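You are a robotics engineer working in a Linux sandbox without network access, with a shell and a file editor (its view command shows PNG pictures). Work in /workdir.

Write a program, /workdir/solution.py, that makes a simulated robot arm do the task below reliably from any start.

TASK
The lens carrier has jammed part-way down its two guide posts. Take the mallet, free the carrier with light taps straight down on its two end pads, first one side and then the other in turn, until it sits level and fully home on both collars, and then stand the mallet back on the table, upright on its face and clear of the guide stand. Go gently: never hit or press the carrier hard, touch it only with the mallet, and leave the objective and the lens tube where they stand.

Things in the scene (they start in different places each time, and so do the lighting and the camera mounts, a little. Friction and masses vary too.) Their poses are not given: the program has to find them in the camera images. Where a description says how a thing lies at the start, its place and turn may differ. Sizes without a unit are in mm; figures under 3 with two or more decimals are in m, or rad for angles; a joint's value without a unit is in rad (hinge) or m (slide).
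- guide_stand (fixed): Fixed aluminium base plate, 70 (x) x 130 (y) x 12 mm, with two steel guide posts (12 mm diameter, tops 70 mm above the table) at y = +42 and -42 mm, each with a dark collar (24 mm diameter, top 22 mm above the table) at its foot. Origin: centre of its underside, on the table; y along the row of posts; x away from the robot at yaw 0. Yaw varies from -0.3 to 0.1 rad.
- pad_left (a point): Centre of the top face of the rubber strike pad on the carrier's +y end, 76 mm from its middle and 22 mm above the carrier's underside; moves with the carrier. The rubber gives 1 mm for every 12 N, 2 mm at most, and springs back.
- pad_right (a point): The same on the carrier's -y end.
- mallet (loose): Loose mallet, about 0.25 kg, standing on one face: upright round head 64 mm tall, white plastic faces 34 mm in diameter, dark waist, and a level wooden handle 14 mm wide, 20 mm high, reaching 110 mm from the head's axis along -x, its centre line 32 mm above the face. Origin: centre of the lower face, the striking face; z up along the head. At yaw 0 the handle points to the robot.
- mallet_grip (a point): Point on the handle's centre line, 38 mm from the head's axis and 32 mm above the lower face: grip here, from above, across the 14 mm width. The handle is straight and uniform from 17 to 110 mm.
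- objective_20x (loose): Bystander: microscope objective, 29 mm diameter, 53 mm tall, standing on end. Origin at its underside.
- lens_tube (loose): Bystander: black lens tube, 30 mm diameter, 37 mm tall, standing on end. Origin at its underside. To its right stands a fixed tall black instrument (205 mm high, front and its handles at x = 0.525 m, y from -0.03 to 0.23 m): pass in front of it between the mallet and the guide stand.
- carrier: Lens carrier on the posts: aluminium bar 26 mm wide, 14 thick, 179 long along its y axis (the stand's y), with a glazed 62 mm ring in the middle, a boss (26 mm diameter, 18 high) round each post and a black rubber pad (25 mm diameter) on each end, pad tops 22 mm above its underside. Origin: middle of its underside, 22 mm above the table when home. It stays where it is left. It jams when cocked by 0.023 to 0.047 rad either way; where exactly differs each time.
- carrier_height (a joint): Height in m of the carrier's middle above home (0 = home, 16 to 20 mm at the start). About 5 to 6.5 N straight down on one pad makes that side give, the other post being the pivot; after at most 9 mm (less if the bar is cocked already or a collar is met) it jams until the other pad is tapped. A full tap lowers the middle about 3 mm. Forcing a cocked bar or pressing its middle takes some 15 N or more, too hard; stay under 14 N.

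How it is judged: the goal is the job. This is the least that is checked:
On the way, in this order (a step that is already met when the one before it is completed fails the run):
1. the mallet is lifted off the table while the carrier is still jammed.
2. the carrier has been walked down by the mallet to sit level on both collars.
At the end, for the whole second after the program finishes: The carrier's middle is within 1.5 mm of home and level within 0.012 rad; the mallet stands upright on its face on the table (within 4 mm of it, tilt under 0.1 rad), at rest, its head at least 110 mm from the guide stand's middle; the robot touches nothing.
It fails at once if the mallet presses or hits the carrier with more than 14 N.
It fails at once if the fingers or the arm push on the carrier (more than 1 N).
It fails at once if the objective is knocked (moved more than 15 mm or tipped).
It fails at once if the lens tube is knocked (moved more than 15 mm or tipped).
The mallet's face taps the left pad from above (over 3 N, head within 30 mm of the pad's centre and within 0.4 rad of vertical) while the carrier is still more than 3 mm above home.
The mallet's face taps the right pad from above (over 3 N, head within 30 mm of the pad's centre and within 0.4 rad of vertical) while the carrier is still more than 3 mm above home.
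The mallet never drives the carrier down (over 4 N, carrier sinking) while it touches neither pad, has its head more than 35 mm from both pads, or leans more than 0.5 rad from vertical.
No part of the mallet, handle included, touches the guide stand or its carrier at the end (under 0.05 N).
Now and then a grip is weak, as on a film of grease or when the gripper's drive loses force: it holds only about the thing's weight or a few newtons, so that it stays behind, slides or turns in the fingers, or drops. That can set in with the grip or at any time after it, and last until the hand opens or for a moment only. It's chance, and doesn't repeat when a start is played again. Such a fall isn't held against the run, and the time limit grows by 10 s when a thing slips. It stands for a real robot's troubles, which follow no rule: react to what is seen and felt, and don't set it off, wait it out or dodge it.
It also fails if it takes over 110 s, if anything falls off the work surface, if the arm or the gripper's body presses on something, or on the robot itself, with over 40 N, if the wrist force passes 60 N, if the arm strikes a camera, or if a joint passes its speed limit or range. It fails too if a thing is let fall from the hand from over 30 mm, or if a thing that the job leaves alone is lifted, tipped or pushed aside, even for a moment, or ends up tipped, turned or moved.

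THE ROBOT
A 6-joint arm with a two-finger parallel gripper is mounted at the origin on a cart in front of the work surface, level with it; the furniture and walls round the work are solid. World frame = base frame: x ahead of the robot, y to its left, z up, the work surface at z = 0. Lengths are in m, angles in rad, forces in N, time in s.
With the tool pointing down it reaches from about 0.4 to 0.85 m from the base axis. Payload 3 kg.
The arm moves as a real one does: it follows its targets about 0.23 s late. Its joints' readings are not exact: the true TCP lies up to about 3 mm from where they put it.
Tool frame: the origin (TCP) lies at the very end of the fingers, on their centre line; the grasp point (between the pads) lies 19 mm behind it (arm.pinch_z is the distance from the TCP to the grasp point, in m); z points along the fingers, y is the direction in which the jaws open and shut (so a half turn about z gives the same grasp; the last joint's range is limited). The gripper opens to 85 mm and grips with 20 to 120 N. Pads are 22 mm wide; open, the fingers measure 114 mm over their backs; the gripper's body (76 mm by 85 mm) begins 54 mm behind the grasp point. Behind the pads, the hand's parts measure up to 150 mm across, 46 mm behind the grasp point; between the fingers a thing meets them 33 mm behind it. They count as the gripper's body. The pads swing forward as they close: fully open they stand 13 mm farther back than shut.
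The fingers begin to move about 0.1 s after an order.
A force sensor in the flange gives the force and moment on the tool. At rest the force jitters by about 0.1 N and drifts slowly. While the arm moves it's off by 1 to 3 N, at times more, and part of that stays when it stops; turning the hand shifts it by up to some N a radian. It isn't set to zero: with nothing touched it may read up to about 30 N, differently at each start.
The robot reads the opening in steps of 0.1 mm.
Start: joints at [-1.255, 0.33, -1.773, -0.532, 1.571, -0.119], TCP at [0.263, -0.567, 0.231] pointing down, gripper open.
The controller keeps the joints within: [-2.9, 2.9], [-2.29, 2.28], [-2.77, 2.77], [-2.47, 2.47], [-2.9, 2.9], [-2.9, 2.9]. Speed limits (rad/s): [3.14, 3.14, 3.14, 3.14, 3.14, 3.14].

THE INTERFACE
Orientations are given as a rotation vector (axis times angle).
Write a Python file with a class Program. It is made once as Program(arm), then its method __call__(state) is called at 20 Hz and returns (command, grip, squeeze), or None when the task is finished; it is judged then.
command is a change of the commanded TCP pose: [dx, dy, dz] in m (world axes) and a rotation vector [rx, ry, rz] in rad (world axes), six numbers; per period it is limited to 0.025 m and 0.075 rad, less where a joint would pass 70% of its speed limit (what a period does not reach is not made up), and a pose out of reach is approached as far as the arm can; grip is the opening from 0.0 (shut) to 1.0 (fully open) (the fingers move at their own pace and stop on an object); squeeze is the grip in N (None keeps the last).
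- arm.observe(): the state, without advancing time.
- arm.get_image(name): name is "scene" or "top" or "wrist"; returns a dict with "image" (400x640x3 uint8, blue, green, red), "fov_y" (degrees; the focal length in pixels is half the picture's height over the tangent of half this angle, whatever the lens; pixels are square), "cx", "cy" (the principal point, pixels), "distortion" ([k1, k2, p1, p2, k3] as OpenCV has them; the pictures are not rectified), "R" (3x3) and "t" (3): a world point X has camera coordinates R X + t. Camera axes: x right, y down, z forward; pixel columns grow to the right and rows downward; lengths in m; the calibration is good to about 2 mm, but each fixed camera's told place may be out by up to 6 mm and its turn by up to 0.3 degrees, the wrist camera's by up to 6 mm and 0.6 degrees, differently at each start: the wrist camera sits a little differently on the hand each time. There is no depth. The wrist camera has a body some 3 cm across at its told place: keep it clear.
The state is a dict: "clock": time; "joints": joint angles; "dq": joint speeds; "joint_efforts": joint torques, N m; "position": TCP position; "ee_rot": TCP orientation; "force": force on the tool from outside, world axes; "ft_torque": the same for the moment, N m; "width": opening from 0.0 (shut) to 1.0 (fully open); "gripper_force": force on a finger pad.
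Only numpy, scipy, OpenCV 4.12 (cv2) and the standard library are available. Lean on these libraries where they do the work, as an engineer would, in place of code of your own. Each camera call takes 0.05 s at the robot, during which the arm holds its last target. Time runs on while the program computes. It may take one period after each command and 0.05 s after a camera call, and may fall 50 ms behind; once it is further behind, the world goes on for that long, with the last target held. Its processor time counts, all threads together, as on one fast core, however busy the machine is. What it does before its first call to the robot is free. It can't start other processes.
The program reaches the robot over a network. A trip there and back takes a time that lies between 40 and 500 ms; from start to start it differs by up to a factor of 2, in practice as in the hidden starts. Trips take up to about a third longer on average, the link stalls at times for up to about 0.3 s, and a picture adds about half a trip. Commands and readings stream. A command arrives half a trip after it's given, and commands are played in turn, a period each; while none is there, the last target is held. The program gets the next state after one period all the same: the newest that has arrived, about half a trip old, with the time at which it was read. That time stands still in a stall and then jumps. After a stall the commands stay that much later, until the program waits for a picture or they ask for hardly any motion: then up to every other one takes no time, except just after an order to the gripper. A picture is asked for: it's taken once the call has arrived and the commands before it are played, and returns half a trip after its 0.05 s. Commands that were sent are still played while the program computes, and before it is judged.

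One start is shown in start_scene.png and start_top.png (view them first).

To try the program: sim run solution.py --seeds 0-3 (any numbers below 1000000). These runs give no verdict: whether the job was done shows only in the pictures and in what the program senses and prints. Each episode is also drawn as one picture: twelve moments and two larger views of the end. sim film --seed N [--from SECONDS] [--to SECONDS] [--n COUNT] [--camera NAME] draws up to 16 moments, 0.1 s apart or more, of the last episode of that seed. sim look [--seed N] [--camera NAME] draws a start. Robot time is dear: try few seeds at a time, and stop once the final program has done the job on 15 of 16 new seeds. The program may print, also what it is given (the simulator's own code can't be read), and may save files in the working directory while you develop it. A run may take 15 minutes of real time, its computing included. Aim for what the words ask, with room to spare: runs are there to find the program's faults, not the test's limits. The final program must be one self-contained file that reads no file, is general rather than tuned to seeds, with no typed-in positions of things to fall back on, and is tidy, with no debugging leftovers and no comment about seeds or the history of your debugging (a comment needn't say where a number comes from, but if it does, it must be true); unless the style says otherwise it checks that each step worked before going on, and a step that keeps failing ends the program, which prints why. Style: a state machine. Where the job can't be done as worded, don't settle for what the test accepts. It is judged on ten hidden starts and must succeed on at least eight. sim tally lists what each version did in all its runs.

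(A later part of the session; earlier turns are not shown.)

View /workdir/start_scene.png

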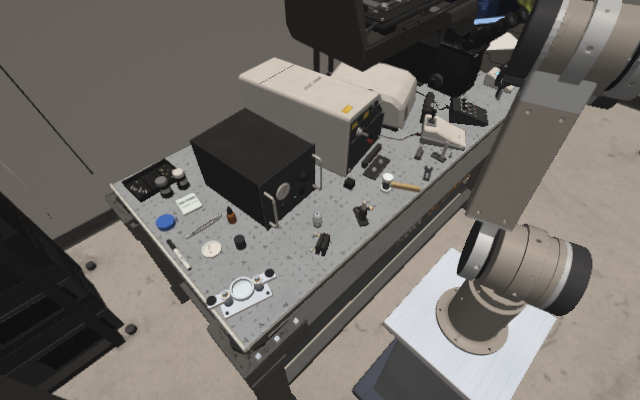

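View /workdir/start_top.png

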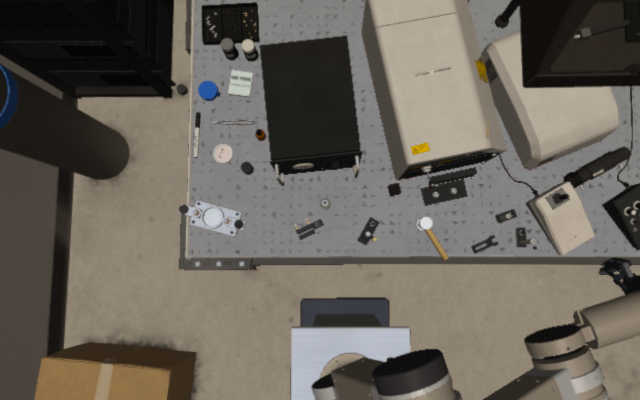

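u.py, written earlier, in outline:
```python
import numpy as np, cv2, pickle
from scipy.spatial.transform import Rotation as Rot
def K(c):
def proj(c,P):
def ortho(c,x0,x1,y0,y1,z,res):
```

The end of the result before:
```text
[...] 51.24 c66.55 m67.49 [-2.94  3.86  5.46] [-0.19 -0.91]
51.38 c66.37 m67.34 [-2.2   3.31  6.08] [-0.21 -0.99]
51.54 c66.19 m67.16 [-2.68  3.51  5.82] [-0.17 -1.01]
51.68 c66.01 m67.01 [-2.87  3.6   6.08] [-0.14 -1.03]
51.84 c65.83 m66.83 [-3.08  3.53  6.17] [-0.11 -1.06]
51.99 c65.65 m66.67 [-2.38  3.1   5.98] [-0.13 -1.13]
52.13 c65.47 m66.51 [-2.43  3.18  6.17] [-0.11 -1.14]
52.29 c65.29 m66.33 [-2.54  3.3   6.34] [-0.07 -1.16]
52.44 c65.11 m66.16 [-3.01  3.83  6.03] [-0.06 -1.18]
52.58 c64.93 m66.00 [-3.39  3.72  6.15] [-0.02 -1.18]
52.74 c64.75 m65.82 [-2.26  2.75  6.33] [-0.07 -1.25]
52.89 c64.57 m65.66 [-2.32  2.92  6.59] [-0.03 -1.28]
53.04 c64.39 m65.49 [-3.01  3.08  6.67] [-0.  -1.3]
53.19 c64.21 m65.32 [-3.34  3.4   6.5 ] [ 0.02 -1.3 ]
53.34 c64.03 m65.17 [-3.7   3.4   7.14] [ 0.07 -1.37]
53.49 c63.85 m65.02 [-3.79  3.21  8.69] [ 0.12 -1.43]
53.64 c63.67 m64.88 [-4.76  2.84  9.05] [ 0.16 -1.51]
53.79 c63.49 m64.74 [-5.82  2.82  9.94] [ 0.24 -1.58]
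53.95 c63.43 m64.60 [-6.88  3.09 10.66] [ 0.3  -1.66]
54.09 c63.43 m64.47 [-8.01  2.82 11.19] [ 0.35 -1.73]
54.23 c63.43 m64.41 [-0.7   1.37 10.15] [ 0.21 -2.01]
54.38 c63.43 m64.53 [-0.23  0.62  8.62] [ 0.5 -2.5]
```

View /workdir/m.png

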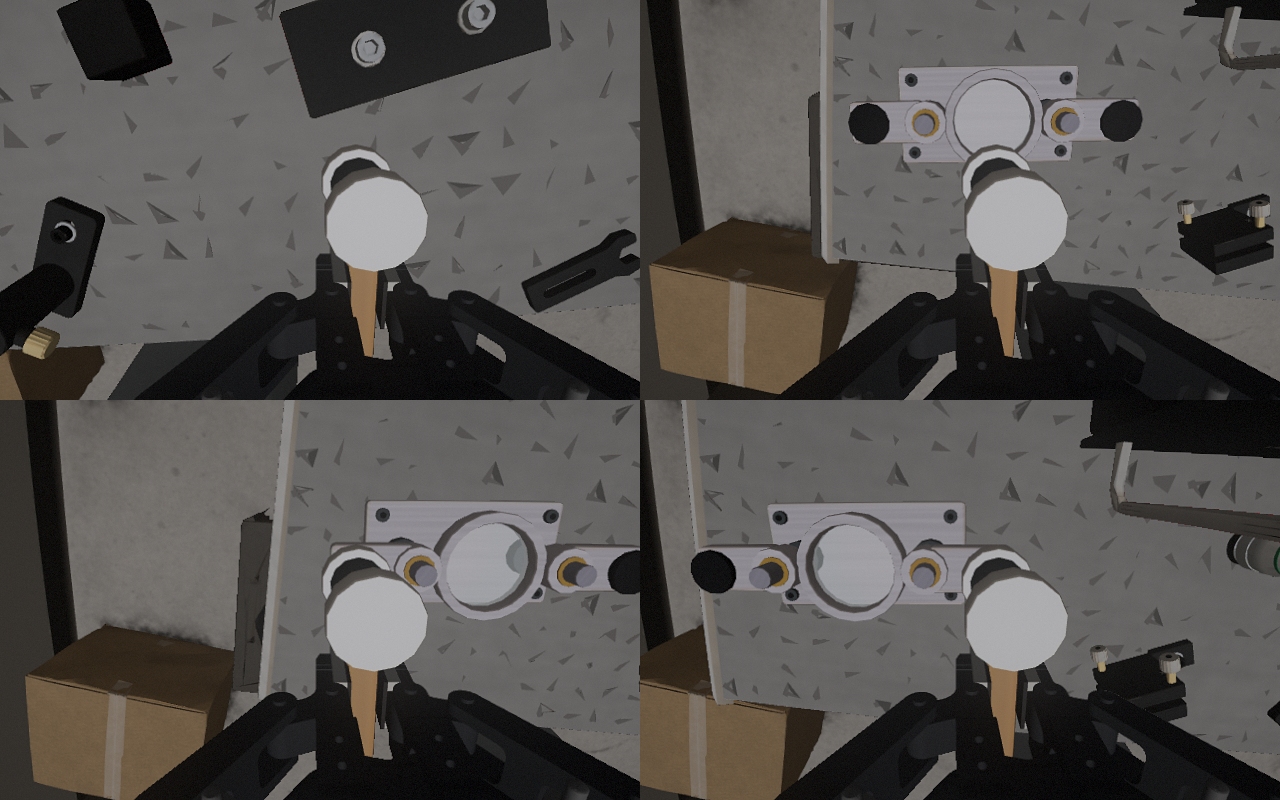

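```bash
cd /workdir; python3 -c "
from u import *
np.set_printoptions(precision=3,suppress=True,linewidth=200)
log,shots=pickle.load(open('d/p1_1.pkl','rb'))
J=np.array([l['joints'] for l in log]);print(J.min(0),J.max(0))
l=min(log,key=lambda l:np.hypot(*l['position'][:2]));print(l['position'],l['joints'])
W=[s[2] for s in shots if s[0]=='wrist'];S=[s[2] for s in shots if s[0]=='scene'];T=shots[0][2]
def ray(c,uv):
  x=cv2.undistortPoints(np.array([[uv]],float),K(c),c['distortion'])[0,0];d=c['R'].T@np.r_[x,1];return -c['R'].T@c['t'],d/np.linalg.norm(d)
def tri(*o):
  A=0;b=0
  for c,uv in o:
    p,d=ray(c,uv);M=np.eye(3)-np.outer(d,d);A=A+M;b=b+M@p
  return np.linalg.solve(A,b)
print('knob',tri((W[6],(547,206)),(W[8],(464,239))),tri((W[6],(595,210)),(W[8],(534,247))))
print('handle',tri((W[6],(592,5)),(W[8],(486,40))),tri((W[6],(585,55)),(W[8],(482,85))))
d=pickle.load(open('d/p0_0.pkl','rb'))
print('post',tri((W[1],(77,264)),(d['top'],(150+641/3,130+283/3))))
print('post2',tri((W[1],(632,133)),(d['wrist'],(115,238))))
cv2.imwrite('m.png',cv2.resize(d['scene']['image'][130:270,260:470],None,fx=6,fy=6,interpolation=cv2.INTER_CUBIC))
"
```

View /workdir/m.png

```text
[-1.255  0.096 -2.629 -1.583  1.569 -0.576] [ 0.618  0.697 -1.773 -0.532  1.573  0.498]
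[0.399 0.035 0.121] [-0.099  0.097 -2.629 -1.155  1.572 -0.074]
knob [0.428 0.147 0.004] [ 0.418  0.067 -0.029]
handle [0.564 0.183 0.034] [0.539 0.177 0.031]
post [ 0.392 -0.039  0.073]
post2 [ 0.445 -0.405  0.055]
```

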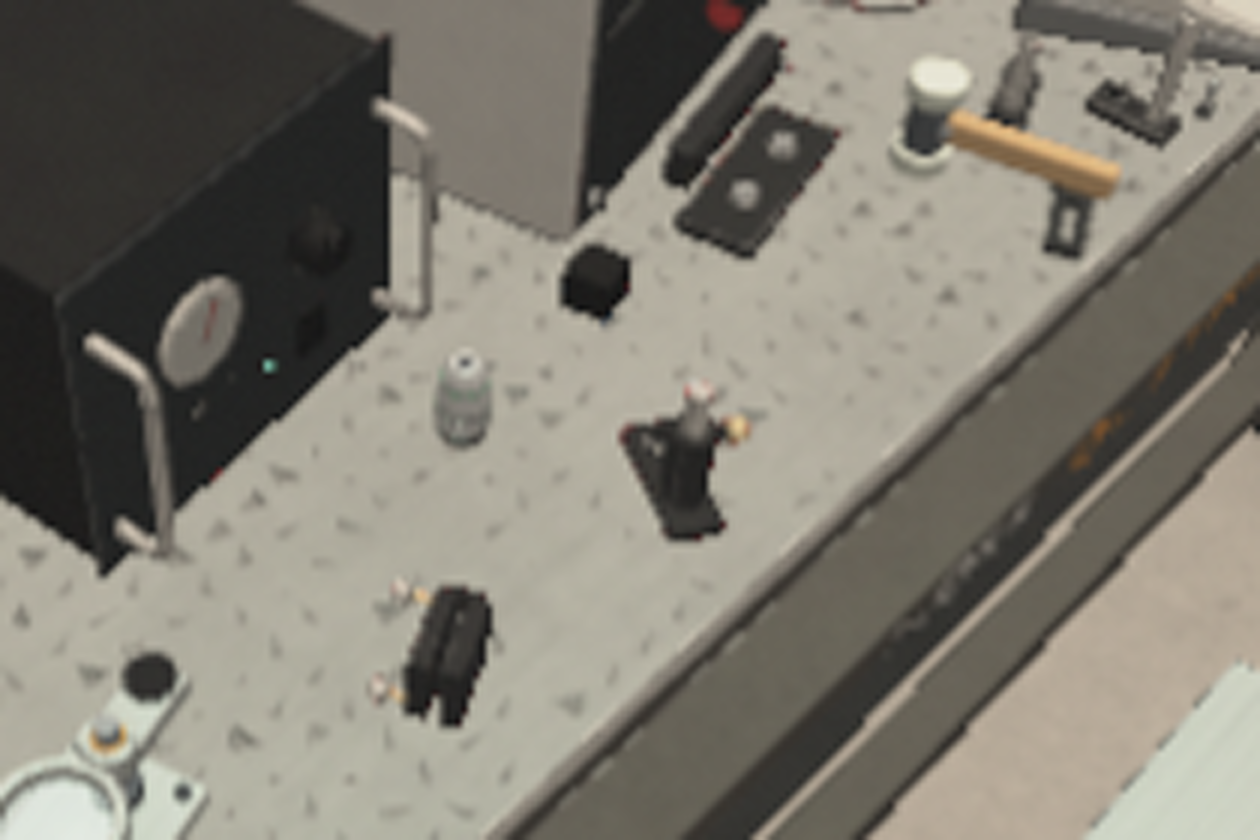

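```bash
cd /workdir; cat > solution.py <<'E'
"""Walk a jammed lens carrier down its guide posts with light mallet taps.

A state machine: every state is a generator that yields one command per period and returns
the next state. Lengths are in m, angles in rad, forces in N, times in s.

The "hand frame" has its origin at the TCP and the world's axes when the hand points down at
yaw 0. Mallet and pads are measured with the same wrist camera, so that its mounting error
cancels when one is brought over the other.
"""
from collections import deque, namedtuple

import cv2
import numpy as np
from scipy.interpolate import CubicSpline
from scipy.optimize import least_squares
from scipy.spatial.transform import Rotation as Rot

PERIOD = 0.05
UP = np.array([0.0, 0.0, 1.0])
FLIP = Rot.from_euler("x", np.pi)       # hand frame to tool frame

# Mallet
HEAD_HEIGHT = 0.064
HEAD_RADIUS = 0.0165                    # of the bright disc, without its bevel
HANDLE_HEIGHT = 0.032
HANDLE_WIDTH = 0.014
GRIP_REACH = 0.039

# Stand and carrier
PAD_SPAN = 0.076
PAD_RADIUS = 0.0121                     # mean radius of the outline in the pictures
PAD_WALL = 0.003                        # height of the rubber that shows above the bar
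PAD_HOME = 0.044
PAD_START = 0.062
PAD_COCK = 0.0036                       # most that a pad stands above the carrier's middle
PAD_RISE = 34 / 118                     # rise of one pad for each unit that the other sinks
AIM_OUTWARD = 0.002                     # extra room between head and post

# Black instrument, and the wrist camera that has to stay clear of it
INSTRUMENT_FRONT, INSTRUMENT_LEFT = 0.525, 0.23
CAMERA_ROOM = 0.035
LANE_X = 0.41                           # the TCP passes the instrument at this distance

# Heights above the table
HOVER_HEIGHT = 0.115                    # of the TCP, empty hand
CARRY_HEIGHT = 0.105                    # of the striking face, over the things on the table
CROSS_HEIGHT = 0.086                    # of the striking face, over the posts

# Hand
OPENING = 0.5
FULL_WIDTH = 0.085
SQUEEZE = 100.0

# Taps
STIFFNESS = 5200.0                      # pad, grip and arm in series
TOUCH_FORCE = 3.0
GIVE_FORCE = 6.0
JAM_FORCE = 8.6
FORCE_BUDGET = 10.3                     # reached if the commands under way all meet a jam
SIDE_LOADED_LIMIT = 11.5                # on the whole force, friction included
TAP_SPEED = 0.012
CREEP_SPEED = 0.0005
STROKE_MARGIN = 0.0015
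LONGEST_FREE_STROKE = 0.0068
HOME_MARGIN = 0.0015

MAX_GRASPS = 6
MAX_TAPS = 24
MAX_TRIES = 3

ANGLES = np.linspace(0, 2 * np.pi, 56, endpoint=False)
RING = np.stack([np.cos(ANGLES), np.sin(ANGLES), 0 * ANGLES], -1)

Mallet = namedtuple("Mallet", "top yaw")        # centre of the upper face, world frame
Hold = namedtuple("Hold", "top pitch")          # the same in the hand frame; pitch > 0: head down
Tap = namedtuple("Tap", "travel stop")          # how far the pad gave, and its height afterwards


class Failure(Exception):
    """A step keeps failing: the program ends."""


class Dropped(Exception):
    """The fingers have shut on nothing."""


def turn(yaw=0.0, pitch=0.0):
    return Rot.from_euler("ZY", [yaw, pitch])


def heading(yaw):
    """Level unit vectors ahead and to the left."""
    c, s = np.cos(yaw), np.sin(yaw)
    return np.array([c, s, 0.0]), np.array([-s, c, 0.0])


def at_height(point, z):
    return np.array([point[0], point[1], z])


# ---------------------------------------------------------------------------- vision

class View:
    """A picture with its calibration."""

    def __init__(self, shot):
        bgr = shot["image"].astype(np.float32)
        self.grey = bgr.mean(axis=2)
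        self.shade = np.log(self.grey + 8)
        self.wood = np.log((bgr[..., 2] + 8) / (bgr[..., 0] + 8))
        self.R, self.t = np.array(shot["R"]), np.array(shot["t"])
        self.focal = len(bgr) / 2 / np.tan(np.radians(shot["fov_y"]) / 2)
        self.centre = np.array([shot["cx"], shot["cy"]])
        self.distortion = np.array(shot["distortion"])

    @property
    def eye(self):
        return -self.R.T @ self.t

    def project(self, points):
        """Pixels of an array of points of any shape."""
        k1, k2, p1, p2, k3 = self.distortion
        x, y, z = np.moveaxis(points @ self.R.T + self.t, -1, 0)
        x, y = x / z, y / z
        r2 = x * x + y * y
        radial = 1 + r2 * (k1 + r2 * (k2 + r2 * k3))
        u = x * radial + 2 * p1 * x * y + p2 * (r2 + 2 * x * x)
        v = y * radial + 2 * p2 * x * y + p1 * (r2 + 2 * y * y)
        return self.centre + self.focal * np.stack([u, v], -1)

    def sample(self, image, points):
        """Values of image at an (n, m, 3) array of points."""
        pixels = self.project(points).astype(np.float32)
        return cv2.remap(image, pixels, None, cv2.INTER_LINEAR, borderMode=cv2.BORDER_REPLICATE)


def level_grid(low, high, z, pitch):
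    x, y = np.meshgrid(np.arange(low[0], high[0], pitch), np.arange(low[1], high[1], pitch))
    return np.stack([x, y, np.full_like(x, z)], -1)


def find_discs(view, image, low, high, z, radius, count):
    """The level discs at height z that stand out most in image, with their contrasts."""
    pitch = 0.002
    points = level_grid(low, high, z, pitch)
    n = int(np.ceil(1.6 * radius / pitch))
    r = np.hypot(*np.mgrid[-n:n + 1, -n:n + 1]) * pitch / radius
    inner, outer = r < 0.85, (r > 1.15) & (r < 1.6)
    kernel = (inner / inner.sum() - outer / outer.sum()).astype(np.float32)
    contrast = cv2.filter2D(view.sample(image, points), -1, kernel)
    peaks = (contrast == cv2.dilate(contrast, np.ones((n, n), np.uint8))) & (contrast > 0)
    order = np.argsort(-contrast[peaks])[:count]
    return points[peaks][order], contrast[peaks][order]


def fit_outline(view, image, model, guess, least_step):
    """Fit model(p) -> (points, outward normals) to the edge of a patch that is high in image.

    Returns the parameters and the share of the outline that lies on an edge.
    """
    p = np.array(guess, float)
    for reach in (0.005, 0.003, 0.002):
        points, normals = model(p)
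        offsets = np.linspace(-reach, reach, 41)
        profile = view.sample(image, points[:, None] + offsets[:, None] * normals[:, None])
        fall = -np.gradient(cv2.GaussianBlur(profile, (7, 1), 0), axis=1)
        rows, k = np.arange(len(points)), fall[:, 4:-4].argmax(1) + 4
        before, peak, after = fall[rows, k - 1], fall[rows, k], fall[rows, k + 1]
        fraction = 0.5 * (before - after) / np.minimum(before - 2 * peak + after, -1e-9)
        shift = offsets[k] + np.clip(fraction, -1, 1) * reach / 20
        edges = view.project(points + shift[:, None] * normals)
        clear = profile[rows, k - 4] - profile[rows, k + 4] > least_step
        if clear.mean() < 0.3:
            return p, 0.0
        across = view.project(points + 1e-4 * normals) - view.project(points)
        across /= np.linalg.norm(across, axis=1, keepdims=True)

        def miss(q):
            return ((view.project(model(q)[0]) - edges) * across).sum(1)[clear]

        p = least_squares(miss, p, loss="cauchy", f_scale=0.7, x_scale="jac", max_nfev=6).x
    return p, np.sum(np.abs(miss(p)) < 1.5) / len(points)


def find_mallet(view, low, high):
    """Rough pose of the standing mallet: a white disc with a wooden handle. None if unseen."""
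    tops, contrasts = find_discs(view, view.shade - np.maximum(view.wood - np.median(view.wood), 0),
                                 low, high, HEAD_HEIGHT, HEAD_RADIUS, 20)
    yaws = np.arange(-np.pi, np.pi, 0.03)
    ahead = np.stack([np.cos(yaws), np.sin(yaws), 0 * yaws], -1)[:, None]
    aside = 0.017 * np.cross(UP, ahead)
    handles = -np.linspace(0.028, 0.1, 15)[:, None] * ahead - 0.024 * UP
    best, best_score = None, 0.06
    for top, contrast in zip(tops, contrasts):
        line = top + handles
        beside = np.maximum(view.sample(view.wood, line + aside), view.sample(view.wood, line - aside))
        wooden = np.sort(view.sample(view.wood, line) - beside, axis=1)[:, :10].mean(1)
        if wooden.max() * contrast > best_score:
            best, best_score = Mallet(top, yaws[wooden.argmax()]), wooden.max() * contrast
    return best


def measure_mallet(view, rough):
    """Exact pose of the standing mallet in a close view, or None."""
    top, share = fit_outline(view, view.shade, lambda p: (p + HEAD_RADIUS * RING, RING), rough.top, 0.04)
    if share < 0.7 or abs(top[2] - HEAD_HEIGHT) > 0.014:
        return None
    back = np.tile(np.linspace(0.03, 0.1, 15), 2)[:, None]
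    sides = np.repeat([1.0, -1.0], 15)[:, None]

    def handle(p):
        ahead, left = heading(p[0])
        line = top - (HEAD_HEIGHT - HANDLE_HEIGHT) * UP - back * ahead + p[1] * left
        return line + sides * left * HANDLE_WIDTH / 2, sides * left

    (yaw, _), share = fit_outline(view, view.wood, handle, [rough.yaw, 0.0], 0.03)
    return Mallet(top, yaw) if share > 0.5 else None


def measure_hold(view, guess):
    """Pose of the mallet in a view that is calibrated in the hand frame, or None."""
    def face(p):
        normals = turn(pitch=p[3]).apply(RING)
        return p[:3] + HEAD_RADIUS * normals, normals

    p, share = fit_outline(view, view.shade, face, [*guess.top, guess.pitch], 0.04)
    return Hold(p[:3], p[3]) if share > 0.7 else None


def search_hold(view, first, pivot):
    """Pose of a mallet that has turned about pivot or slid since it was held as first."""
    pitch, dx, dz = (a.ravel() for a in np.meshgrid(
        np.arange(-0.5, 1.0, 0.04), np.arange(-0.006, 0.0121, 0.003), np.arange(-0.021, 0.013, 0.003)))
    turns = Rot.from_rotvec(np.outer(pitch, [0, 1, 0]))
    slides = np.stack([dx, 0 * dx, dz], -1)
    tops = pivot + turns.apply(first.top - pivot + slides)
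    normals = np.einsum("nij,mj->nmi", turns.as_matrix(), RING[::3])
    inside = view.sample(view.shade, tops[:, None] + 0.88 * HEAD_RADIUS * normals)
    outside = view.sample(view.shade, tops[:, None] + 1.12 * HEAD_RADIUS * normals)
    score = np.clip(inside - outside, -0.3, 0.3).mean(1) - inside.std(1) - 4 * np.hypot(dx, dz)
    for k in np.argsort(-score)[:3]:
        hold = measure_hold(view, Hold(tops[k], pitch[k]))
        if hold:
            return hold
    return None


def find_carrier(view, low, high, z):
    """Rough middle and yaw of the carrier: a bright bar between two dark pads. None if unseen."""
    pads, contrasts = find_discs(view, -view.shade, low, high, z, PAD_RADIUS, 25)
    best, best_score = None, 0.2
    for left, left_contrast in zip(pads, contrasts):
        for right, right_contrast in zip(pads, contrasts):
            span, middle = left - right, (left + right) / 2
            if span[1] <= 0 or abs(np.linalg.norm(span) - 2 * PAD_SPAN) > 0.012:
                continue
            bar = view.sample(view.shade, (middle + np.linspace(-0.36, 0.36, 25)[:, None] * span)[None])
            lens = view.sample(view.shade, (middle + 0.016 * RING)[None])
            rubber = view.sample(view.shade, np.array([[left, right]])).max()
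            brightness = min(np.percentile(bar, 20), np.percentile(lens, 20)) - rubber
            score = min(left_contrast, right_contrast) * brightness
            if score > best_score:
                best, best_score = (middle, np.arctan2(-span[0], span[1])), score
    return best


def measure_carrier(view, middle, yaw):
    """Exact middle of the pad tops and yaw of the carrier in a close view, or None."""
    normals = np.vstack([RING, RING])
    sides = np.repeat([PAD_SPAN, -PAD_SPAN], len(RING))[:, None]
    facing = ((view.eye - middle - sides * heading(yaw)[1]) * normals).sum(1) > 0
    outline = PAD_RADIUS * normals - np.outer(facing, PAD_WALL * UP)
    p, share = fit_outline(view, -view.shade, lambda p: (p[:3] + sides * heading(p[3])[1] + outline, normals),
                           [*middle, yaw], 0.1)
    return (p[:3], p[3]) if share > 0.7 else None


# ---------------------------------------------------------------------------- the robot

class Program:
    TABLE = ((0.30, -0.60), (0.66, 0.52))       # the strip of the table that the arm can serve

    def __init__(self, arm):
        self.arm = arm
        self.state = None
        self.fresh = True               # whether the state is newer than the one before
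        self.position = None            # commanded TCP
        self.rotation = None            # commanded hand frame
        self.grip = 1.0
        self.sag = 0.0                  # measured minus commanded height, at rest
        self.camera = None              # the wrist camera's R and t in the hand frame

        self.mallet = None              # where it stands, or stood last
        self.first_hold = None          # how it lay in the hand while it still stood
        self.hold = None                # how it lies there now; None with an empty hand
        self.table_z = 0.0              # the table's height as the wrist camera has it
        self.grasps = 0

        self.middle = self.yaw = None   # of the carrier
        self.ceiling = {}               # side (+1 left, -1 right): its pad is no higher than this
        self.side = 1
        self.taps = []                  # since the last survey
        self.tap_count = 0
        self.seated = False

        self.machine = self.run()

    def __call__(self, state):
        self.fresh = self.state is None or state["clock"] > self.state["clock"]
        self.state = state
        command = next(self.machine, None)
        return None if command is None else (command, self.grip, SQUEEZE)

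    def run(self):
        self.position, self.rotation = self.measured_pose()
        step = self.locate
        while step:
            self.say(step.__name__)
            try:
                step = yield from step()
            except Dropped:
                self.hold = None
                step = self.search
            except Failure as failure:
                self.say(f"giving up: {failure}")
                return

    def say(self, text):
        print(f"{self.state['clock']:6.1f} s  {text}")

    # ------------------------------------------------------------------------ senses

    def measured_pose(self):
        return np.array(self.state["position"]), Rot.from_rotvec(self.state["ee_rot"]) * FLIP.inv()

    def look(self, camera):
        view = View(self.arm.get_image(camera))
        self.state = self.arm.observe()
        return view

    def in_hand_frame(self, view):
        view.R, view.t = self.camera
        return view

    def grip_is_firm(self):
        return self.state["gripper_force"] > 0.6 * SQUEEZE

    def face(self):
        """Centre of the striking face in the hand frame."""
        return self.hold.top - HEAD_HEIGHT * turn(pitch=self.tilt()).apply(UP)

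    def tilt(self):
        """How far the mallet has turned in the fingers; what is within the noise counts as none."""
        tilt = self.hold.pitch - self.first_hold.pitch
        return tilt if abs(tilt) > 0.04 else 0.0

    def face_height(self):
        position, rotation = self.measured_pose()
        return (position + rotation.apply(self.face()))[2]

    def hold_is_good(self, view=None):
        """Look at the mallet in the hand and tell whether it is still fit to tap with."""
        view = self.in_hand_frame(view or self.look("wrist"))
        hold = measure_hold(view, self.hold)
        if hold and np.linalg.norm(hold.top - self.first_hold.top) < 0.0015:
            self.hold = Hold(hold.top, self.first_hold.pitch)
            return self.grip_is_firm()
        hold = search_hold(view, self.first_hold, self.arm.pinch_z * UP)
        self.hold = hold or self.hold
        self.say("the mallet has slipped in the fingers")
        return False

    # ------------------------------------------------------------------------ motions

    def command(self, position, rotation):
        if self.hold and self.state["width"] * FULL_WIDTH < 0.3 * HANDLE_WIDTH:
            raise Dropped
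        change = np.r_[position - self.position, (rotation * self.rotation.inv()).as_rotvec()]
        self.position, self.rotation = position, rotation
        return change

    def wait(self, seconds):
        for _ in range(round(seconds / PERIOD)):
            yield self.command(self.position, self.rotation)

    def move(self, position, rotation, speed=0.25, via=()):
        """Go smoothly to a pose, through the via points; speed is the mean speed."""
        points = np.array([self.position, *via, position])
        lengths = np.r_[0, np.cumsum(np.linalg.norm(np.diff(points, axis=0), axis=1) + 1e-9)]
        path = CubicSpline(lengths / lengths[-1], points)
        start, swing = self.rotation, (rotation * self.rotation.inv()).as_rotvec()
        duration = max(lengths[-1] / speed, np.linalg.norm(swing) / 0.7, np.sqrt(lengths[-1] / 0.2))
        count = int(np.ceil(duration / PERIOD))
        for u in 0.5 - 0.5 * np.cos(np.pi * np.arange(1, count + 1) / count):
            yield self.command(path(u), Rot.from_rotvec(u * swing) * start)

    def settle(self, tolerance=0.002):
        """Wait until the arm has arrived."""
        for _ in range(round(3.0 / PERIOD)):
            error = self.state["position"] - self.position - self.sag * UP
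            if np.linalg.norm(error) < tolerance and np.abs(self.state["dq"]).max() < 0.02:
                return
            yield from self.wait(PERIOD)
        if np.linalg.norm(error) > 0.01:
            raise Failure("the arm does not reach its target")

    def rise(self, z):
        """Go straight up until the TCP is at least at height z."""
        if z > self.position[2]:
            yield from self.move(at_height(self.position, z), self.rotation)

    def travel(self, position, rotation):
        """Move at the present height, in front of the instrument if the way leads past it."""
        via = []
        if position[1] * self.position[1] < 0:
            via = [np.array([LANE_X, 0.0, (position[2] + self.position[2]) / 2])]
        yield from self.move(position, rotation, via=via)

    def pose_for(self, face, yaw):
        """The hand's pose that holds the mallet upright with its face at a point."""
        rotation = turn(yaw, -self.tilt())
        return face - rotation.apply(self.face()) - self.sag * UP, rotation

    def lift_face(self, height):
        face = self.position + self.rotation.apply(self.face())
        yield from self.rise(self.position[2] + self.table_z + height - face[2] - self.sag)

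    def open_hand(self):
        self.hold, self.grip = None, OPENING
        for _ in range(round(3.0 / PERIOD)):
            if abs(self.state["width"] - OPENING) < 0.05:
                return
            yield from self.wait(PERIOD)
        raise Failure("the fingers do not open")

    # ------------------------------------------------------------------------ states

    def locate(self):
        """Find mallet and carrier roughly, from above."""
        for _ in range(MAX_TRIES):
            view = self.look("top")
            self.mallet = find_mallet(view, *self.TABLE)
            carrier = find_carrier(view, *self.TABLE, PAD_START)
            if self.mallet and carrier:
                self.middle, self.yaw = carrier
                return self.inspect
            yield from self.wait(0.2)
        raise Failure("the top camera does not show both mallet and carrier")

    def inspect(self):
        """Measure the standing mallet from close above."""
        self.grip = OPENING
        above = at_height(self.mallet.top - GRIP_REACH * heading(self.mallet.yaw)[0], HOVER_HEIGHT)
        yield from self.travel(above, turn(self.mallet.yaw))
        yield from self.settle(0.004)
        for _ in range(MAX_TRIES):
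            view = self.look("wrist")
            rough = find_mallet(view, self.mallet.top - 0.06, self.mallet.top + 0.06)
            mallet = rough and measure_mallet(view, rough)
            if mallet:
                self.mallet = mallet
                return None if self.seated else self.grasp
            yield from self.wait(0.2)
        return self.search

    def grasp(self):
        """Close the fingers across the handle and note how the mallet lies in the hand."""
        self.grasps += 1
        if self.grasps > MAX_GRASPS:
            raise Failure("no grip on the mallet holds")
        rotation = turn(self.mallet.yaw)
        target = at_height(self.mallet.top - GRIP_REACH * heading(self.mallet.yaw)[0],
                           HANDLE_HEIGHT - self.arm.pinch_z - 0.002)
        yield from self.move(target, rotation, 0.12, via=[at_height(target, 0.07)])
        yield from self.settle(0.003)
        self.grip = 0.0
        for _ in range(round(2.0 / PERIOD)):
            if self.state["gripper_force"] > 5 or self.state["width"] < 0.05:
                break
            yield from self.wait(PERIOD)
        yield from self.wait(0.3)

        view = self.look("wrist")
        position, rotation = self.measured_pose()
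        self.sag = position[2] - self.position[2]
        self.camera = view.R @ rotation.as_matrix(), view.R @ position + view.t
        hold = measure_hold(self.in_hand_frame(view), Hold(rotation.inv().apply(self.mallet.top - position), 0.0))
        if hold and self.grip_is_firm() and abs(self.state["width"] * FULL_WIDTH - HANDLE_WIDTH) < 0.004:
            self.hold = self.first_hold = hold
            self.mallet = Mallet(position + rotation.apply(hold.top), self.mallet.yaw)
            self.table_z = self.mallet.top[2] - HEAD_HEIGHT
            return self.lift
        self.say("the grip is not sound")
        return self.let_go

    def lift(self):
        """Raise the mallet a little and see that it has come along before going higher."""
        yield from self.lift_face(0.008)
        yield from self.settle(0.003)
        if not self.hold_is_good():
            return self.set_down
        yield from self.lift_face(CARRY_HEIGHT)
        return self.survey

    def view_carrier(self, z):
        """Hold the mallet in front of the carrier, where it hides neither pad, and measure that."""
        face = at_height(self.middle - 0.02 * heading(self.yaw)[0], self.table_z + CARRY_HEIGHT)
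        yield from self.travel(*self.pose_for(face, self.yaw))
        yield from self.settle(0.004)
        for _ in range(MAX_TRIES):
            view = self.look("wrist")
            rough = find_carrier(view, self.middle - 0.13, self.middle + 0.13, z)
            carrier = rough and measure_carrier(view, *rough)
            if carrier:
                self.middle, self.yaw = carrier
                return view
            if not self.hold_is_good(view):
                return None
            yield from self.wait(0.2)
        raise Failure("the wrist camera does not show the carrier's pads")

    def survey(self):
        """Carry the mallet to the stand and measure the carrier."""
        view = yield from self.view_carrier(self.table_z + (PAD_START if not self.tap_count else PAD_HOME + 0.009))
        if not view or not self.hold_is_good(view):
            return self.bring_back
        self.say(f"the carrier is {1000 * (self.middle[2] - self.table_z - PAD_HOME):.1f} mm above home")
        self.ceiling = dict.fromkeys((1, -1), self.middle[2] + PAD_COCK + 0.001)
        self.taps = []
        return self.tap

    def tap_pose(self, z):
        """The pose over the present pad: handle square to the bar, unless the camera needs room."""
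        face = at_height(self.middle + self.side * (PAD_SPAN + AIM_OUTWARD) * heading(self.yaw)[1], z)
        for extra in np.arange(0.0, 0.81, 0.05):
            position, rotation = self.pose_for(face, self.yaw + extra)
            x, y, _ = position + rotation.apply(-self.camera[0].T @ self.camera[1])
            if np.hypot(max(INSTRUMENT_FRONT - x, 0), max(y - INSTRUMENT_LEFT, 0)) > CAMERA_ROOM:
                break
        return position, rotation

    def tap(self):
        """Tap one pad, then turn to the other."""
        self.tap_count += 1
        if self.tap_count > MAX_TAPS:
            raise Failure("the carrier does not come home")
        yield from self.move(*self.tap_pose(self.table_z + CROSS_HEIGHT))
        if not self.hold_is_good():
            return self.bring_back
        yield from self.move(*self.tap_pose(self.ceiling[self.side] + 0.003))
        tap = yield from self.stroke()
        yield from self.lift_face(CROSS_HEIGHT)
        if not tap:
            self.say("the pad did not stop the mallet")
            return self.survey if self.hold_is_good() else self.bring_back
        home = self.table_z + PAD_HOME
        self.say(f"{'left' if self.side > 0 else 'right'} pad gave {1000 * tap.travel:.1f} mm, "
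                 f"now at {1000 * (tap.stop - home):.1f} mm")
        self.ceiling[self.side] = tap.stop + 0.0005
        self.side = -self.side
        self.ceiling[self.side] += PAD_RISE * max(tap.travel, 0)
        self.taps.append(tap)

        # A pad that will not give just after the other has been driven down is on its collar.
        if len(self.taps) > 1 and tap.travel < 0.0006 and abs(tap.stop - home) < 0.004 \
                and abs(tap.stop - self.taps[-2].stop) < 0.0013:
            return self.verify
        return self.tap

    def stroke(self):
        """Drive the pad down until it stops. Returns a Tap, or None if no stop was felt.

        The pad can give back as much as the other one has just given: that part is gone through
        briskly. For the rest, and near home, the command leads the measured height only so far
        that a jam cannot raise the force above FORCE_BUDGET, however late the readings are.
        """
        free = np.clip(self.taps[-1].travel - STROKE_MARGIN, 0, LONGEST_FREE_STROKE) if self.taps else 0.0
        home = self.table_z + PAD_HOME
        face_offset = self.rotation.apply(self.face())[2] + self.sag
        idle = deque([self.state["force"]], maxlen=10)
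        touch = None
        for _ in range(round(15.0 / PERIOD)):
            z = self.face_height()
            if z > self.ceiling[self.side] + 0.001 and self.fresh:
                idle.append(self.state["force"])
            force = self.state["force"] - np.median(idle, axis=0)
            push = force[2]
            if push < TOUCH_FORCE / 2:
                touch = None
            elif push > TOUCH_FORCE and touch is None:
                touch = z + min(push, GIVE_FORCE) / STIFFNESS
            if touch is not None and (push > JAM_FORCE or np.linalg.norm(force) > SIDE_LOADED_LIMIT):
                stop = z + push / STIFFNESS
                yield self.command(at_height(self.position, z + 0.004 - face_offset), self.rotation)
                return Tap(touch - stop, stop)
            pad = z if touch is None else touch
            if z < max(home - 0.006, pad - 0.013) or not self.grip_is_firm():
                return None
            brisk = max(pad - GIVE_FORCE / STIFFNESS - free, home + HOME_MARGIN)
            guarded = z - (FORCE_BUDGET - push) / STIFFNESS
            room = self.position[2] + face_offset - min(brisk, guarded)
            step = np.clip(room, CREEP_SPEED * PERIOD if self.fresh and room > -0.0005 else 0, TAP_SPEED * PERIOD)
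            yield self.command(self.position - step * UP, self.rotation)
        return None

    def verify(self):
        """Confirm by sight what was felt: the carrier is home."""
        view = yield from self.view_carrier(self.table_z + PAD_HOME)
        if not view:
            return self.bring_back
        height = self.middle[2] - self.table_z - PAD_HOME
        self.say(f"the carrier is {1000 * height:.1f} mm above home")
        self.seated = height < 0.004
        return self.bring_back if self.seated else self.survey

    def bring_back(self):
        """Carry the mallet back to where it stood."""
        yield from self.lift_face(CARRY_HEIGHT)
        yield from self.travel(*self.pose_for(at_height(self.mallet.top, self.table_z + CARRY_HEIGHT), self.mallet.yaw))
        self.hold_is_good()
        return self.set_down

    def set_down(self):
        """Lower the upright mallet until the table bears it."""
        yield from self.move(*self.pose_for(at_height(self.mallet.top, self.table_z + 0.004), self.mallet.yaw), 0.1)
        yield from self.settle()
        idle = self.state["force"][2]
        while self.state["force"][2] - idle < TOUCH_FORCE and self.face_height() > self.table_z - 0.003:
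            lead = self.measured_pose()[0][2] - self.position[2] - self.sag
            yield self.command(self.position - np.clip(0.002 - lead, 0, 0.0003) * UP, self.rotation)
        return self.let_go

    def let_go(self):
        """Open the hand and draw it up."""
        yield from self.open_hand()
        yield from self.rise(HOVER_HEIGHT)
        return self.inspect

    def search(self):
        yield from self.open_hand()
        yield from self.rise(0.15)
        yield from self.wait(1)
        self.look("wrist")
        self.look("top")
        self.look("scene")
        raise Failure("the mallet is lost")
E
cat > devtail.py <<'E'

import pickle, os, time
_P=Program
class _Arm:
    def __init__(s,arm,o): s.a=arm; s.o=o; s.pinch_z=arm.pinch_z
    def observe(s): return s.a.observe()
    def get_image(s,n):
        c=s.a.get_image(n); s.o.shots.append((n,s.o.tag,c,s.a.observe(),s.o.position.copy())); return c
class Program(_P):
    def __init__(s,arm):
        s.log=[];s.shots=[];s.tag='';s.said=[]
        _P.__init__(s,_Arm(arm,s))
    def say(s,t):
        s.said.append((s.state['clock'],t))
        if ' ' not in t: s.tag=t
        if t!='tap': _P.say(s,t)
    def dump(s):
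        pickle.dump((s.log,s.shots,dict(said=s.said,table_z=s.table_z,camera=s.camera)),open(s.fn,'wb'))
    def __call__(s,st):
        if not s.log: s.fn='/workdir/d/r_%.3f_%d.pkl'%(abs(st['force'][0]),time.time()); print(s.fn)
        try: r=_P.__call__(s,st)
        except Exception: s.dump(); raise
        s.log.append(dict(st,cmd=s.position.copy(),tag=s.tag,sag=s.sag))
        if r is None or (st['clock']>108 and len(s.log)%20==0): s.dump()
        return r
E
cat > go.sh <<'E'
cat solution.py devtail.py > dev.py; sim run dev.py --seeds $1
E
sh go.sh 4
```

```text
seed 4: ran (65.21 s, 0.11 s of it while the program computed)
  peaks (forces smoothed over 0.04 s; joint_speed as a share of its limit): {'wrist_N': 21.96, 'joint_speed': 0.3}
  printed:
    /workdir/d/r_9.677_1799221899.pkl
       0.0 s  locate
       0.2 s  inspect
       2.6 s  grasp
       5.2 s  lift
       6.9 s  survey
       9.9 s  the carrier is 19.6 mm above home
      16.3 s  left pad gave 3.0 mm, now at 15.0 mm
      24.1 s  right pad gave 8.4 mm, now at 12.8 mm
      30.3 s  left pad gave 8.3 mm, now at 8.7 mm
      36.1 s  right pad gave 8.7 mm, now at 6.5 mm
      40.8 s  left pad gave 7.3 mm, now at 2.6 mm
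      46.4 s  right pad gave 8.4 mm, now at 0.5 mm
      51.2 s  left pad gave 3.7 mm, now at 0.8 mm
      55.0 s  right pad gave 0.1 mm, now at 0.9 mm
      55.0 s  verify
      56.5 s  the carrier is 1.2 mm above home
      56.5 s  bring_back
      59.0 s  set_down
      61.6 s  let_go
      62.8 s  inspect
seed 4 drawn, picture: /workdir/pics/film_4_4.png
1 run
```

```bash
cd /workdir; cat > pl.py <<'E'
from u import *
import sys
log,shots=pickle.load(open(sys.argv[1],'rb'))[:2]
t0,t1=float(sys.argv[2]),float(sys.argv[3])
log=[l for l in log if t0<=l['clock']<=t1]
A=lambda k:np.array([l[k] for l in log])
t=A('clock');zmax=float(sys.argv[4]) if len(sys.argv)>4 else 1e3
F=A('force')-np.median(A('force'),0)
plot(t,[('z cmd,meas',np.minimum(np.c_[A('cmd')[:,2],A('position')[:,2]]*1000,zmax)),('err',np.clip((A('position')-A('cmd'))*1000,-3,3)),('fz |f|',np.c_[F[:,2],np.linalg.norm(F,axis=1)]),('fxy',F[:,:2]),('grip',np.c_[A('gripper_force'),A('width')*85])],H=260)
E
python3 pl.py d/r_9.677*.pkl 10 66 102
```

View /workdir/m.png

View /workdir/pics/film_4_4.png

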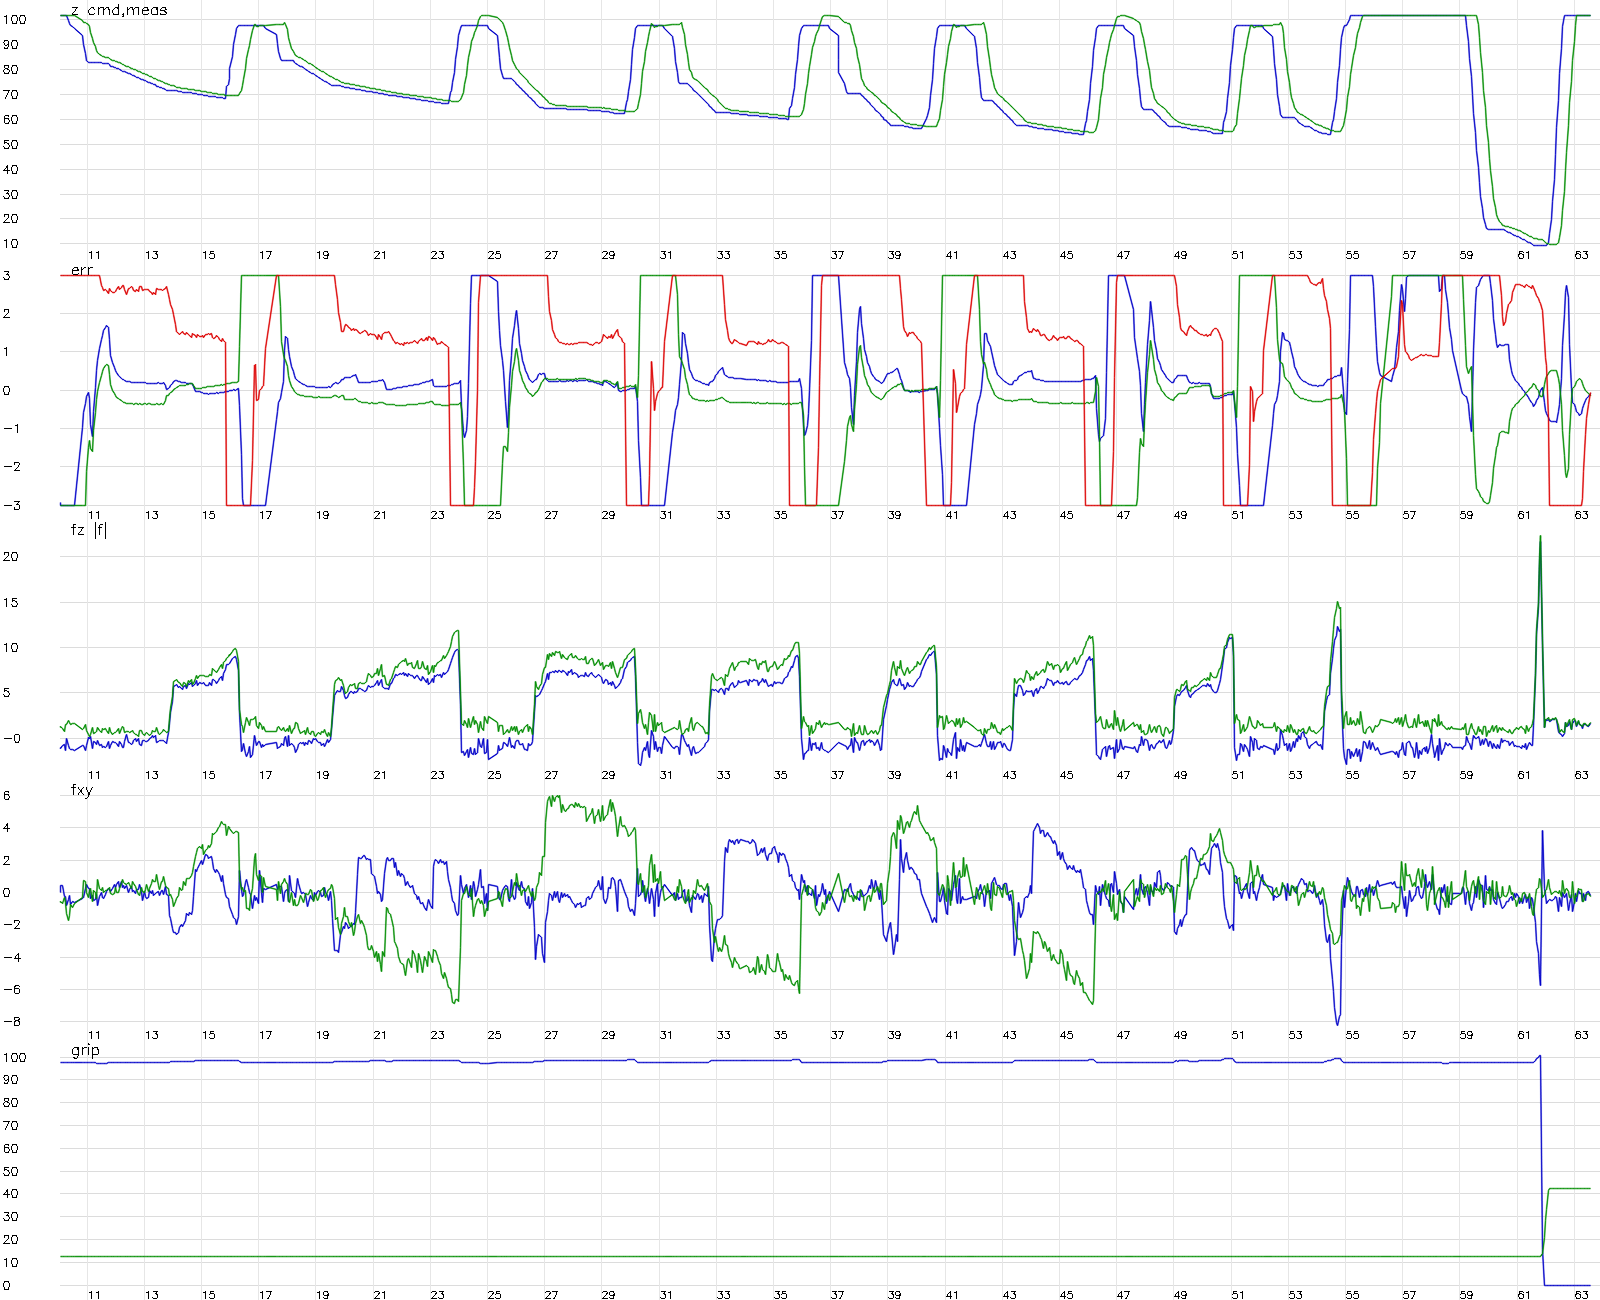

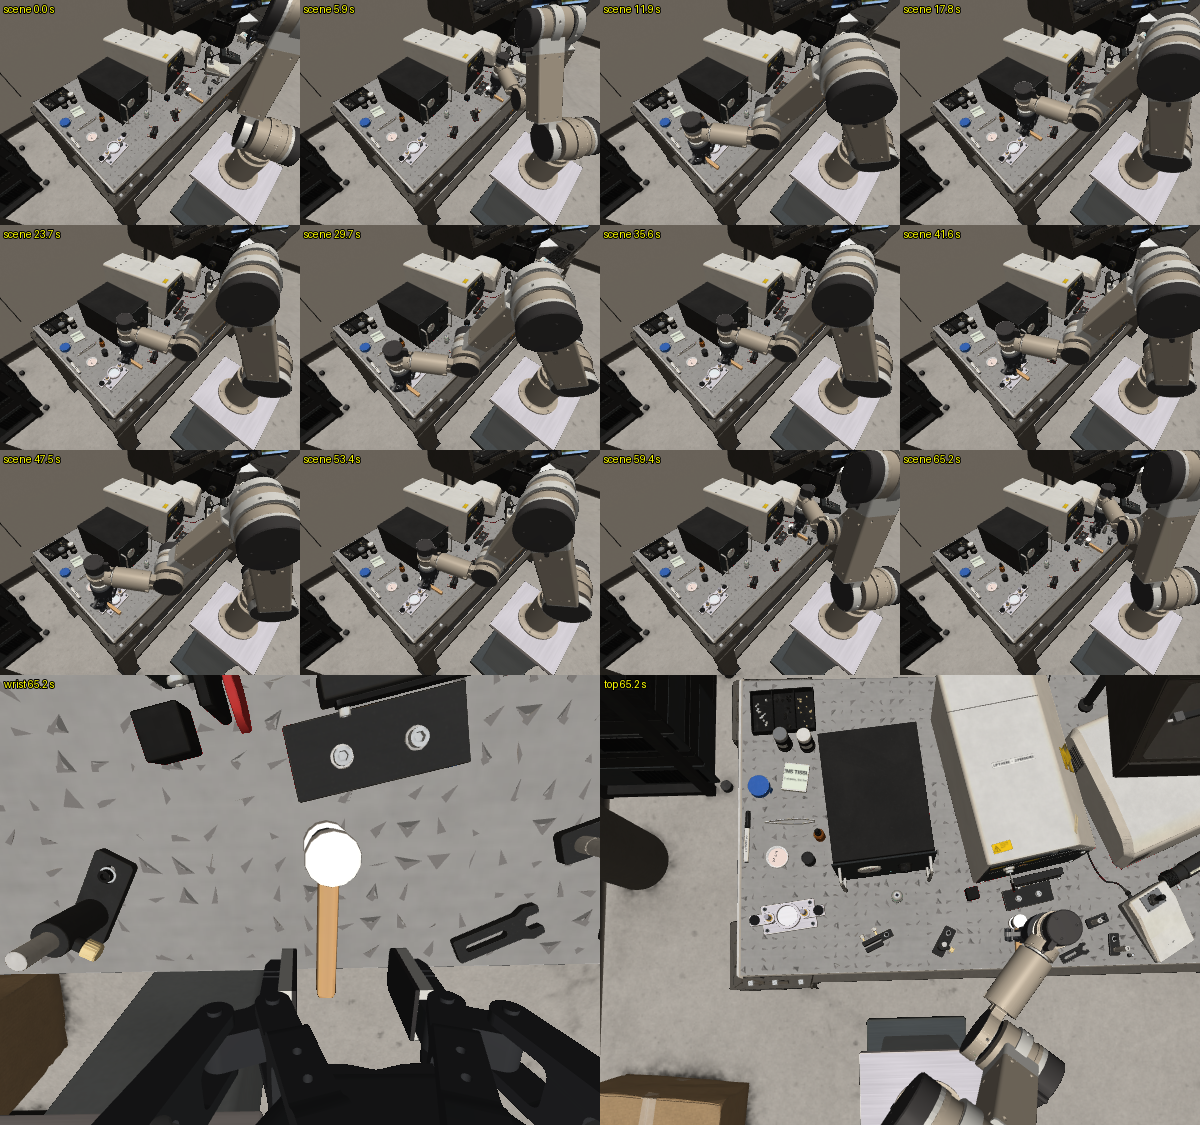

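```bash
cd /workdir; python3 - <<'E'
s=open('solution.py').read()
def rep(a,b):
    global s
    assert s.count(a)==1,a
    s=s.replace(a,b)
rep('''STIFFNESS = 5200.0                      # pad, grip and arm in series
''','''STIFFNESS = 5500.0                      # pad, grip and arm in series, against a jam
COLLAR_STIFFNESS = 8000.0               # the same against a collar
''')
rep("JAM_FORCE = 8.6","JAM_FORCE = 8.3")
rep("FORCE_BUDGET = 10.3 ","FORCE_BUDGET = 9.7  ")
rep("SIDE_LOADED_LIMIT = 11.5","SIDE_LOADED_LIMIT = 10.8")
rep("CREEP_SPEED = 0.0005\n","CREEP_SPEED = 0.0007\nPAD_SWING = 0.1                         # outward motion of a pad for each unit that it sinks\nSIDE_YIELD = 0.0001                     # m/s that the hand gives way for each N of drag\n")
rep('''            guarded = z - (FORCE_BUDGET - push) / STIFFNESS
''','''            guarded = z - (FORCE_BUDGET - push) / (STIFFNESS if z > home + 0.003 else COLLAR_STIFFNESS)
''')
rep('''            yield self.command(self.position - step * UP, self.rotation)
        return None''','''            drag = at_height(force, 0.0) if touch is not None and self.fresh else 0.0
            yield self.command(self.position + step * (PAD_SWING * outward - UP) + SIDE_YIELD * PERIOD * drag,
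                               self.rotation)
        return None''')
rep('''        touch = None
        for _ in range(round(15.0''','''        outward = self.side * heading(self.yaw)[1]
        touch = None
        for _ in range(round(15.0''')
rep("self.table_z + 0.004), self.mallet.yaw), 0.1)","self.table_z + 0.003), self.mallet.yaw), 0.1)")
rep('''np.clip(0.002 - lead, 0, 0.0003) * UP, self.rotation)
''','''np.clip(0.0012 - lead, 0, 0.0002) * UP, self.rotation)
        yield self.command(at_height(self.position, self.state["position"][2] - self.sag), self.rotation)
''')
open('solution.py','w').write(s)
E
cat > st.py <<'E'
import pickle,sys,glob,os,numpy as np
fs=sorted(glob.glob('d/r_*.pkl'),key=os.path.getmtime)[-int(sys.argv[1]):]
for f in fs:
    log,shots,x=pickle.load(open(f,'rb'))
    t=np.array([l['clock'] for l in log]);F=np.array([l['force'] for l in log]);tag=np.array([l['tag'] for l in log])
    out=[]
    for c,s in x['said']:
        if 'pad gave' in s:
            w=(t>c-1)&(t<c+0.3); k=np.where(w)[0][F[w,2].argmax()]; j=k
            base=np.median(F[(t>c)&(t<c+2)],0)
            while F[j,2]-base[2]>2.5: j-=1
            b=np.median(F[j-14:j-4],0); G=F[j:k+8]-b
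            out.append('%.1f/%.1f'%(G[:,2].max(),np.linalg.norm(G,axis=1).max()))
    print(f,'T=%.0f'%t[-1],'sag %.2f'%(log[-1]['sag']*1e3),'trip %.2f'%shots[0][3]['clock'],' '.join(out))
E
sh go.sh 11,1,8; python3 st.py 3
```

```text
seed 11: stopped at 2.03 s: the arm or the gripper's body pressed on something with over 40 N (gripper body on light_engine_c2) (2.03 s)
  peaks (forces smoothed over 0.04 s; joint_speed as a share of its limit): {'wrist_N': 68.94, 'joint_speed': 0.41}
  printed:
    /workdir/d/r_6.118_1799221984.pkl
       0.0 s  locate
       0.2 s  inspect
seed 1: stopped at 110.01 s: out of time (110.01 s, 0.05 s of it while the program computed)
  peaks (forces smoothed over 0.04 s; joint_speed as a share of its limit): {'wrist_N': 8.64, 'joint_speed': 0.38}
  printed:
    /workdir/d/r_0.965_1799221984.pkl
       0.0 s  locate
       0.2 s  inspect
       2.9 s  grasp
       5.4 s  lift
       7.1 s  survey
      10.5 s  the carrier is 14.8 mm above home
      16.9 s  left pad gave 3.0 mm, now at 15.8 mm
      25.3 s  the pad did not stop the mallet
      25.6 s  survey
      27.6 s  the carrier is 11.0 mm above home
      33.3 s  right pad gave -0.4 mm, now at 15.8 mm
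      42.2 s  the pad did not stop the mallet
      42.5 s  survey
      43.9 s  the carrier is 13.6 mm above home
      50.3 s  left pad gave -0.2 mm, now at 15.9 mm
      59.6 s  the pad did not stop the mallet
      59.8 s  survey
      61.3 s  the carrier is 12.5 mm above home
      67.6 s  right pad gave -0.3 mm, now at 15.5 mm
      76.9 s  the pad did not stop the mallet
      77.2 s  survey
      78.6 s  the carrier is 13.0 mm above home
      85.0 s  left pad gave -0.1 mm, now at 15.9 mm
      94.0 s  the pad did not stop the mallet
      94.2 s  survey
      96.2 s  the carrier is 13.3 mm above home
     102.8 s  right pad gave -0.3 mm, now at 15.3 mm
seed 8: ran (66.92 s, 0.12 s of it while the program computed)
  peaks (forces smoothed over 0.04 s; joint_speed as a share of its limit): {'wrist_N': 12.8, 'joint_speed': 0.3}
  printed:
    /workdir/d/r_0.308_1799221984.pkl
       0.0 s  locate
       0.2 s  inspect
       2.6 s  grasp
       5.2 s  lift
       7.0 s  survey
      10.3 s  the carrier is 18.9 mm above home
      17.1 s  left pad gave 3.9 mm, now at 14.2 mm
      24.8 s  right pad gave 8.5 mm, now at 11.4 mm
      29.7 s  left pad gave 8.3 mm, now at 8.1 mm
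      35.1 s  right pad gave 8.6 mm, now at 5.2 mm
      40.5 s  left pad gave 8.4 mm, now at 1.8 mm
      46.5 s  right pad gave 7.4 mm, now at -0.1 mm
      51.6 s  left pad gave 2.8 mm, now at 0.7 mm
      55.9 s  right pad gave -0.4 mm, now at 0.7 mm
      55.9 s  verify
      57.5 s  the carrier is 1.1 mm above home
      57.5 s  bring_back
      60.4 s  set_down
      63.3 s  let_go
      64.6 s  inspect
seed 1 drawn, picture: /workdir/pics/film_7_1.png
seed 8 drawn, picture: /workdir/pics/film_7_8.png
seed 11 drawn, picture: /workdir/pics/film_7_11.png
3 run
d/r_9.677_1799221899.pkl T=64 sag 0.74 trip 0.16 9.1/9.8 10.2/12.2 9.7/10.5 10.4/11.8 9.9/10.7 9.6/11.9 11.7/12.1 12.8/15.6
d/r_0.308_1799221984.pkl T=65 sag 0.73 trip 0.18 10.7/10.9 9.9/10.5 10.0/11.8 9.9/10.3 10.3/10.5 10.2/11.6 11.6/12.2 10.5/12.4
d/r_0.965_1799221984.pkl T=109 sag 0.69 trip 0.17 10.0/10.1 10.2/10.9 10.5/11.5 9.8/10.3 9.9/10.8 10.8/11.5
```

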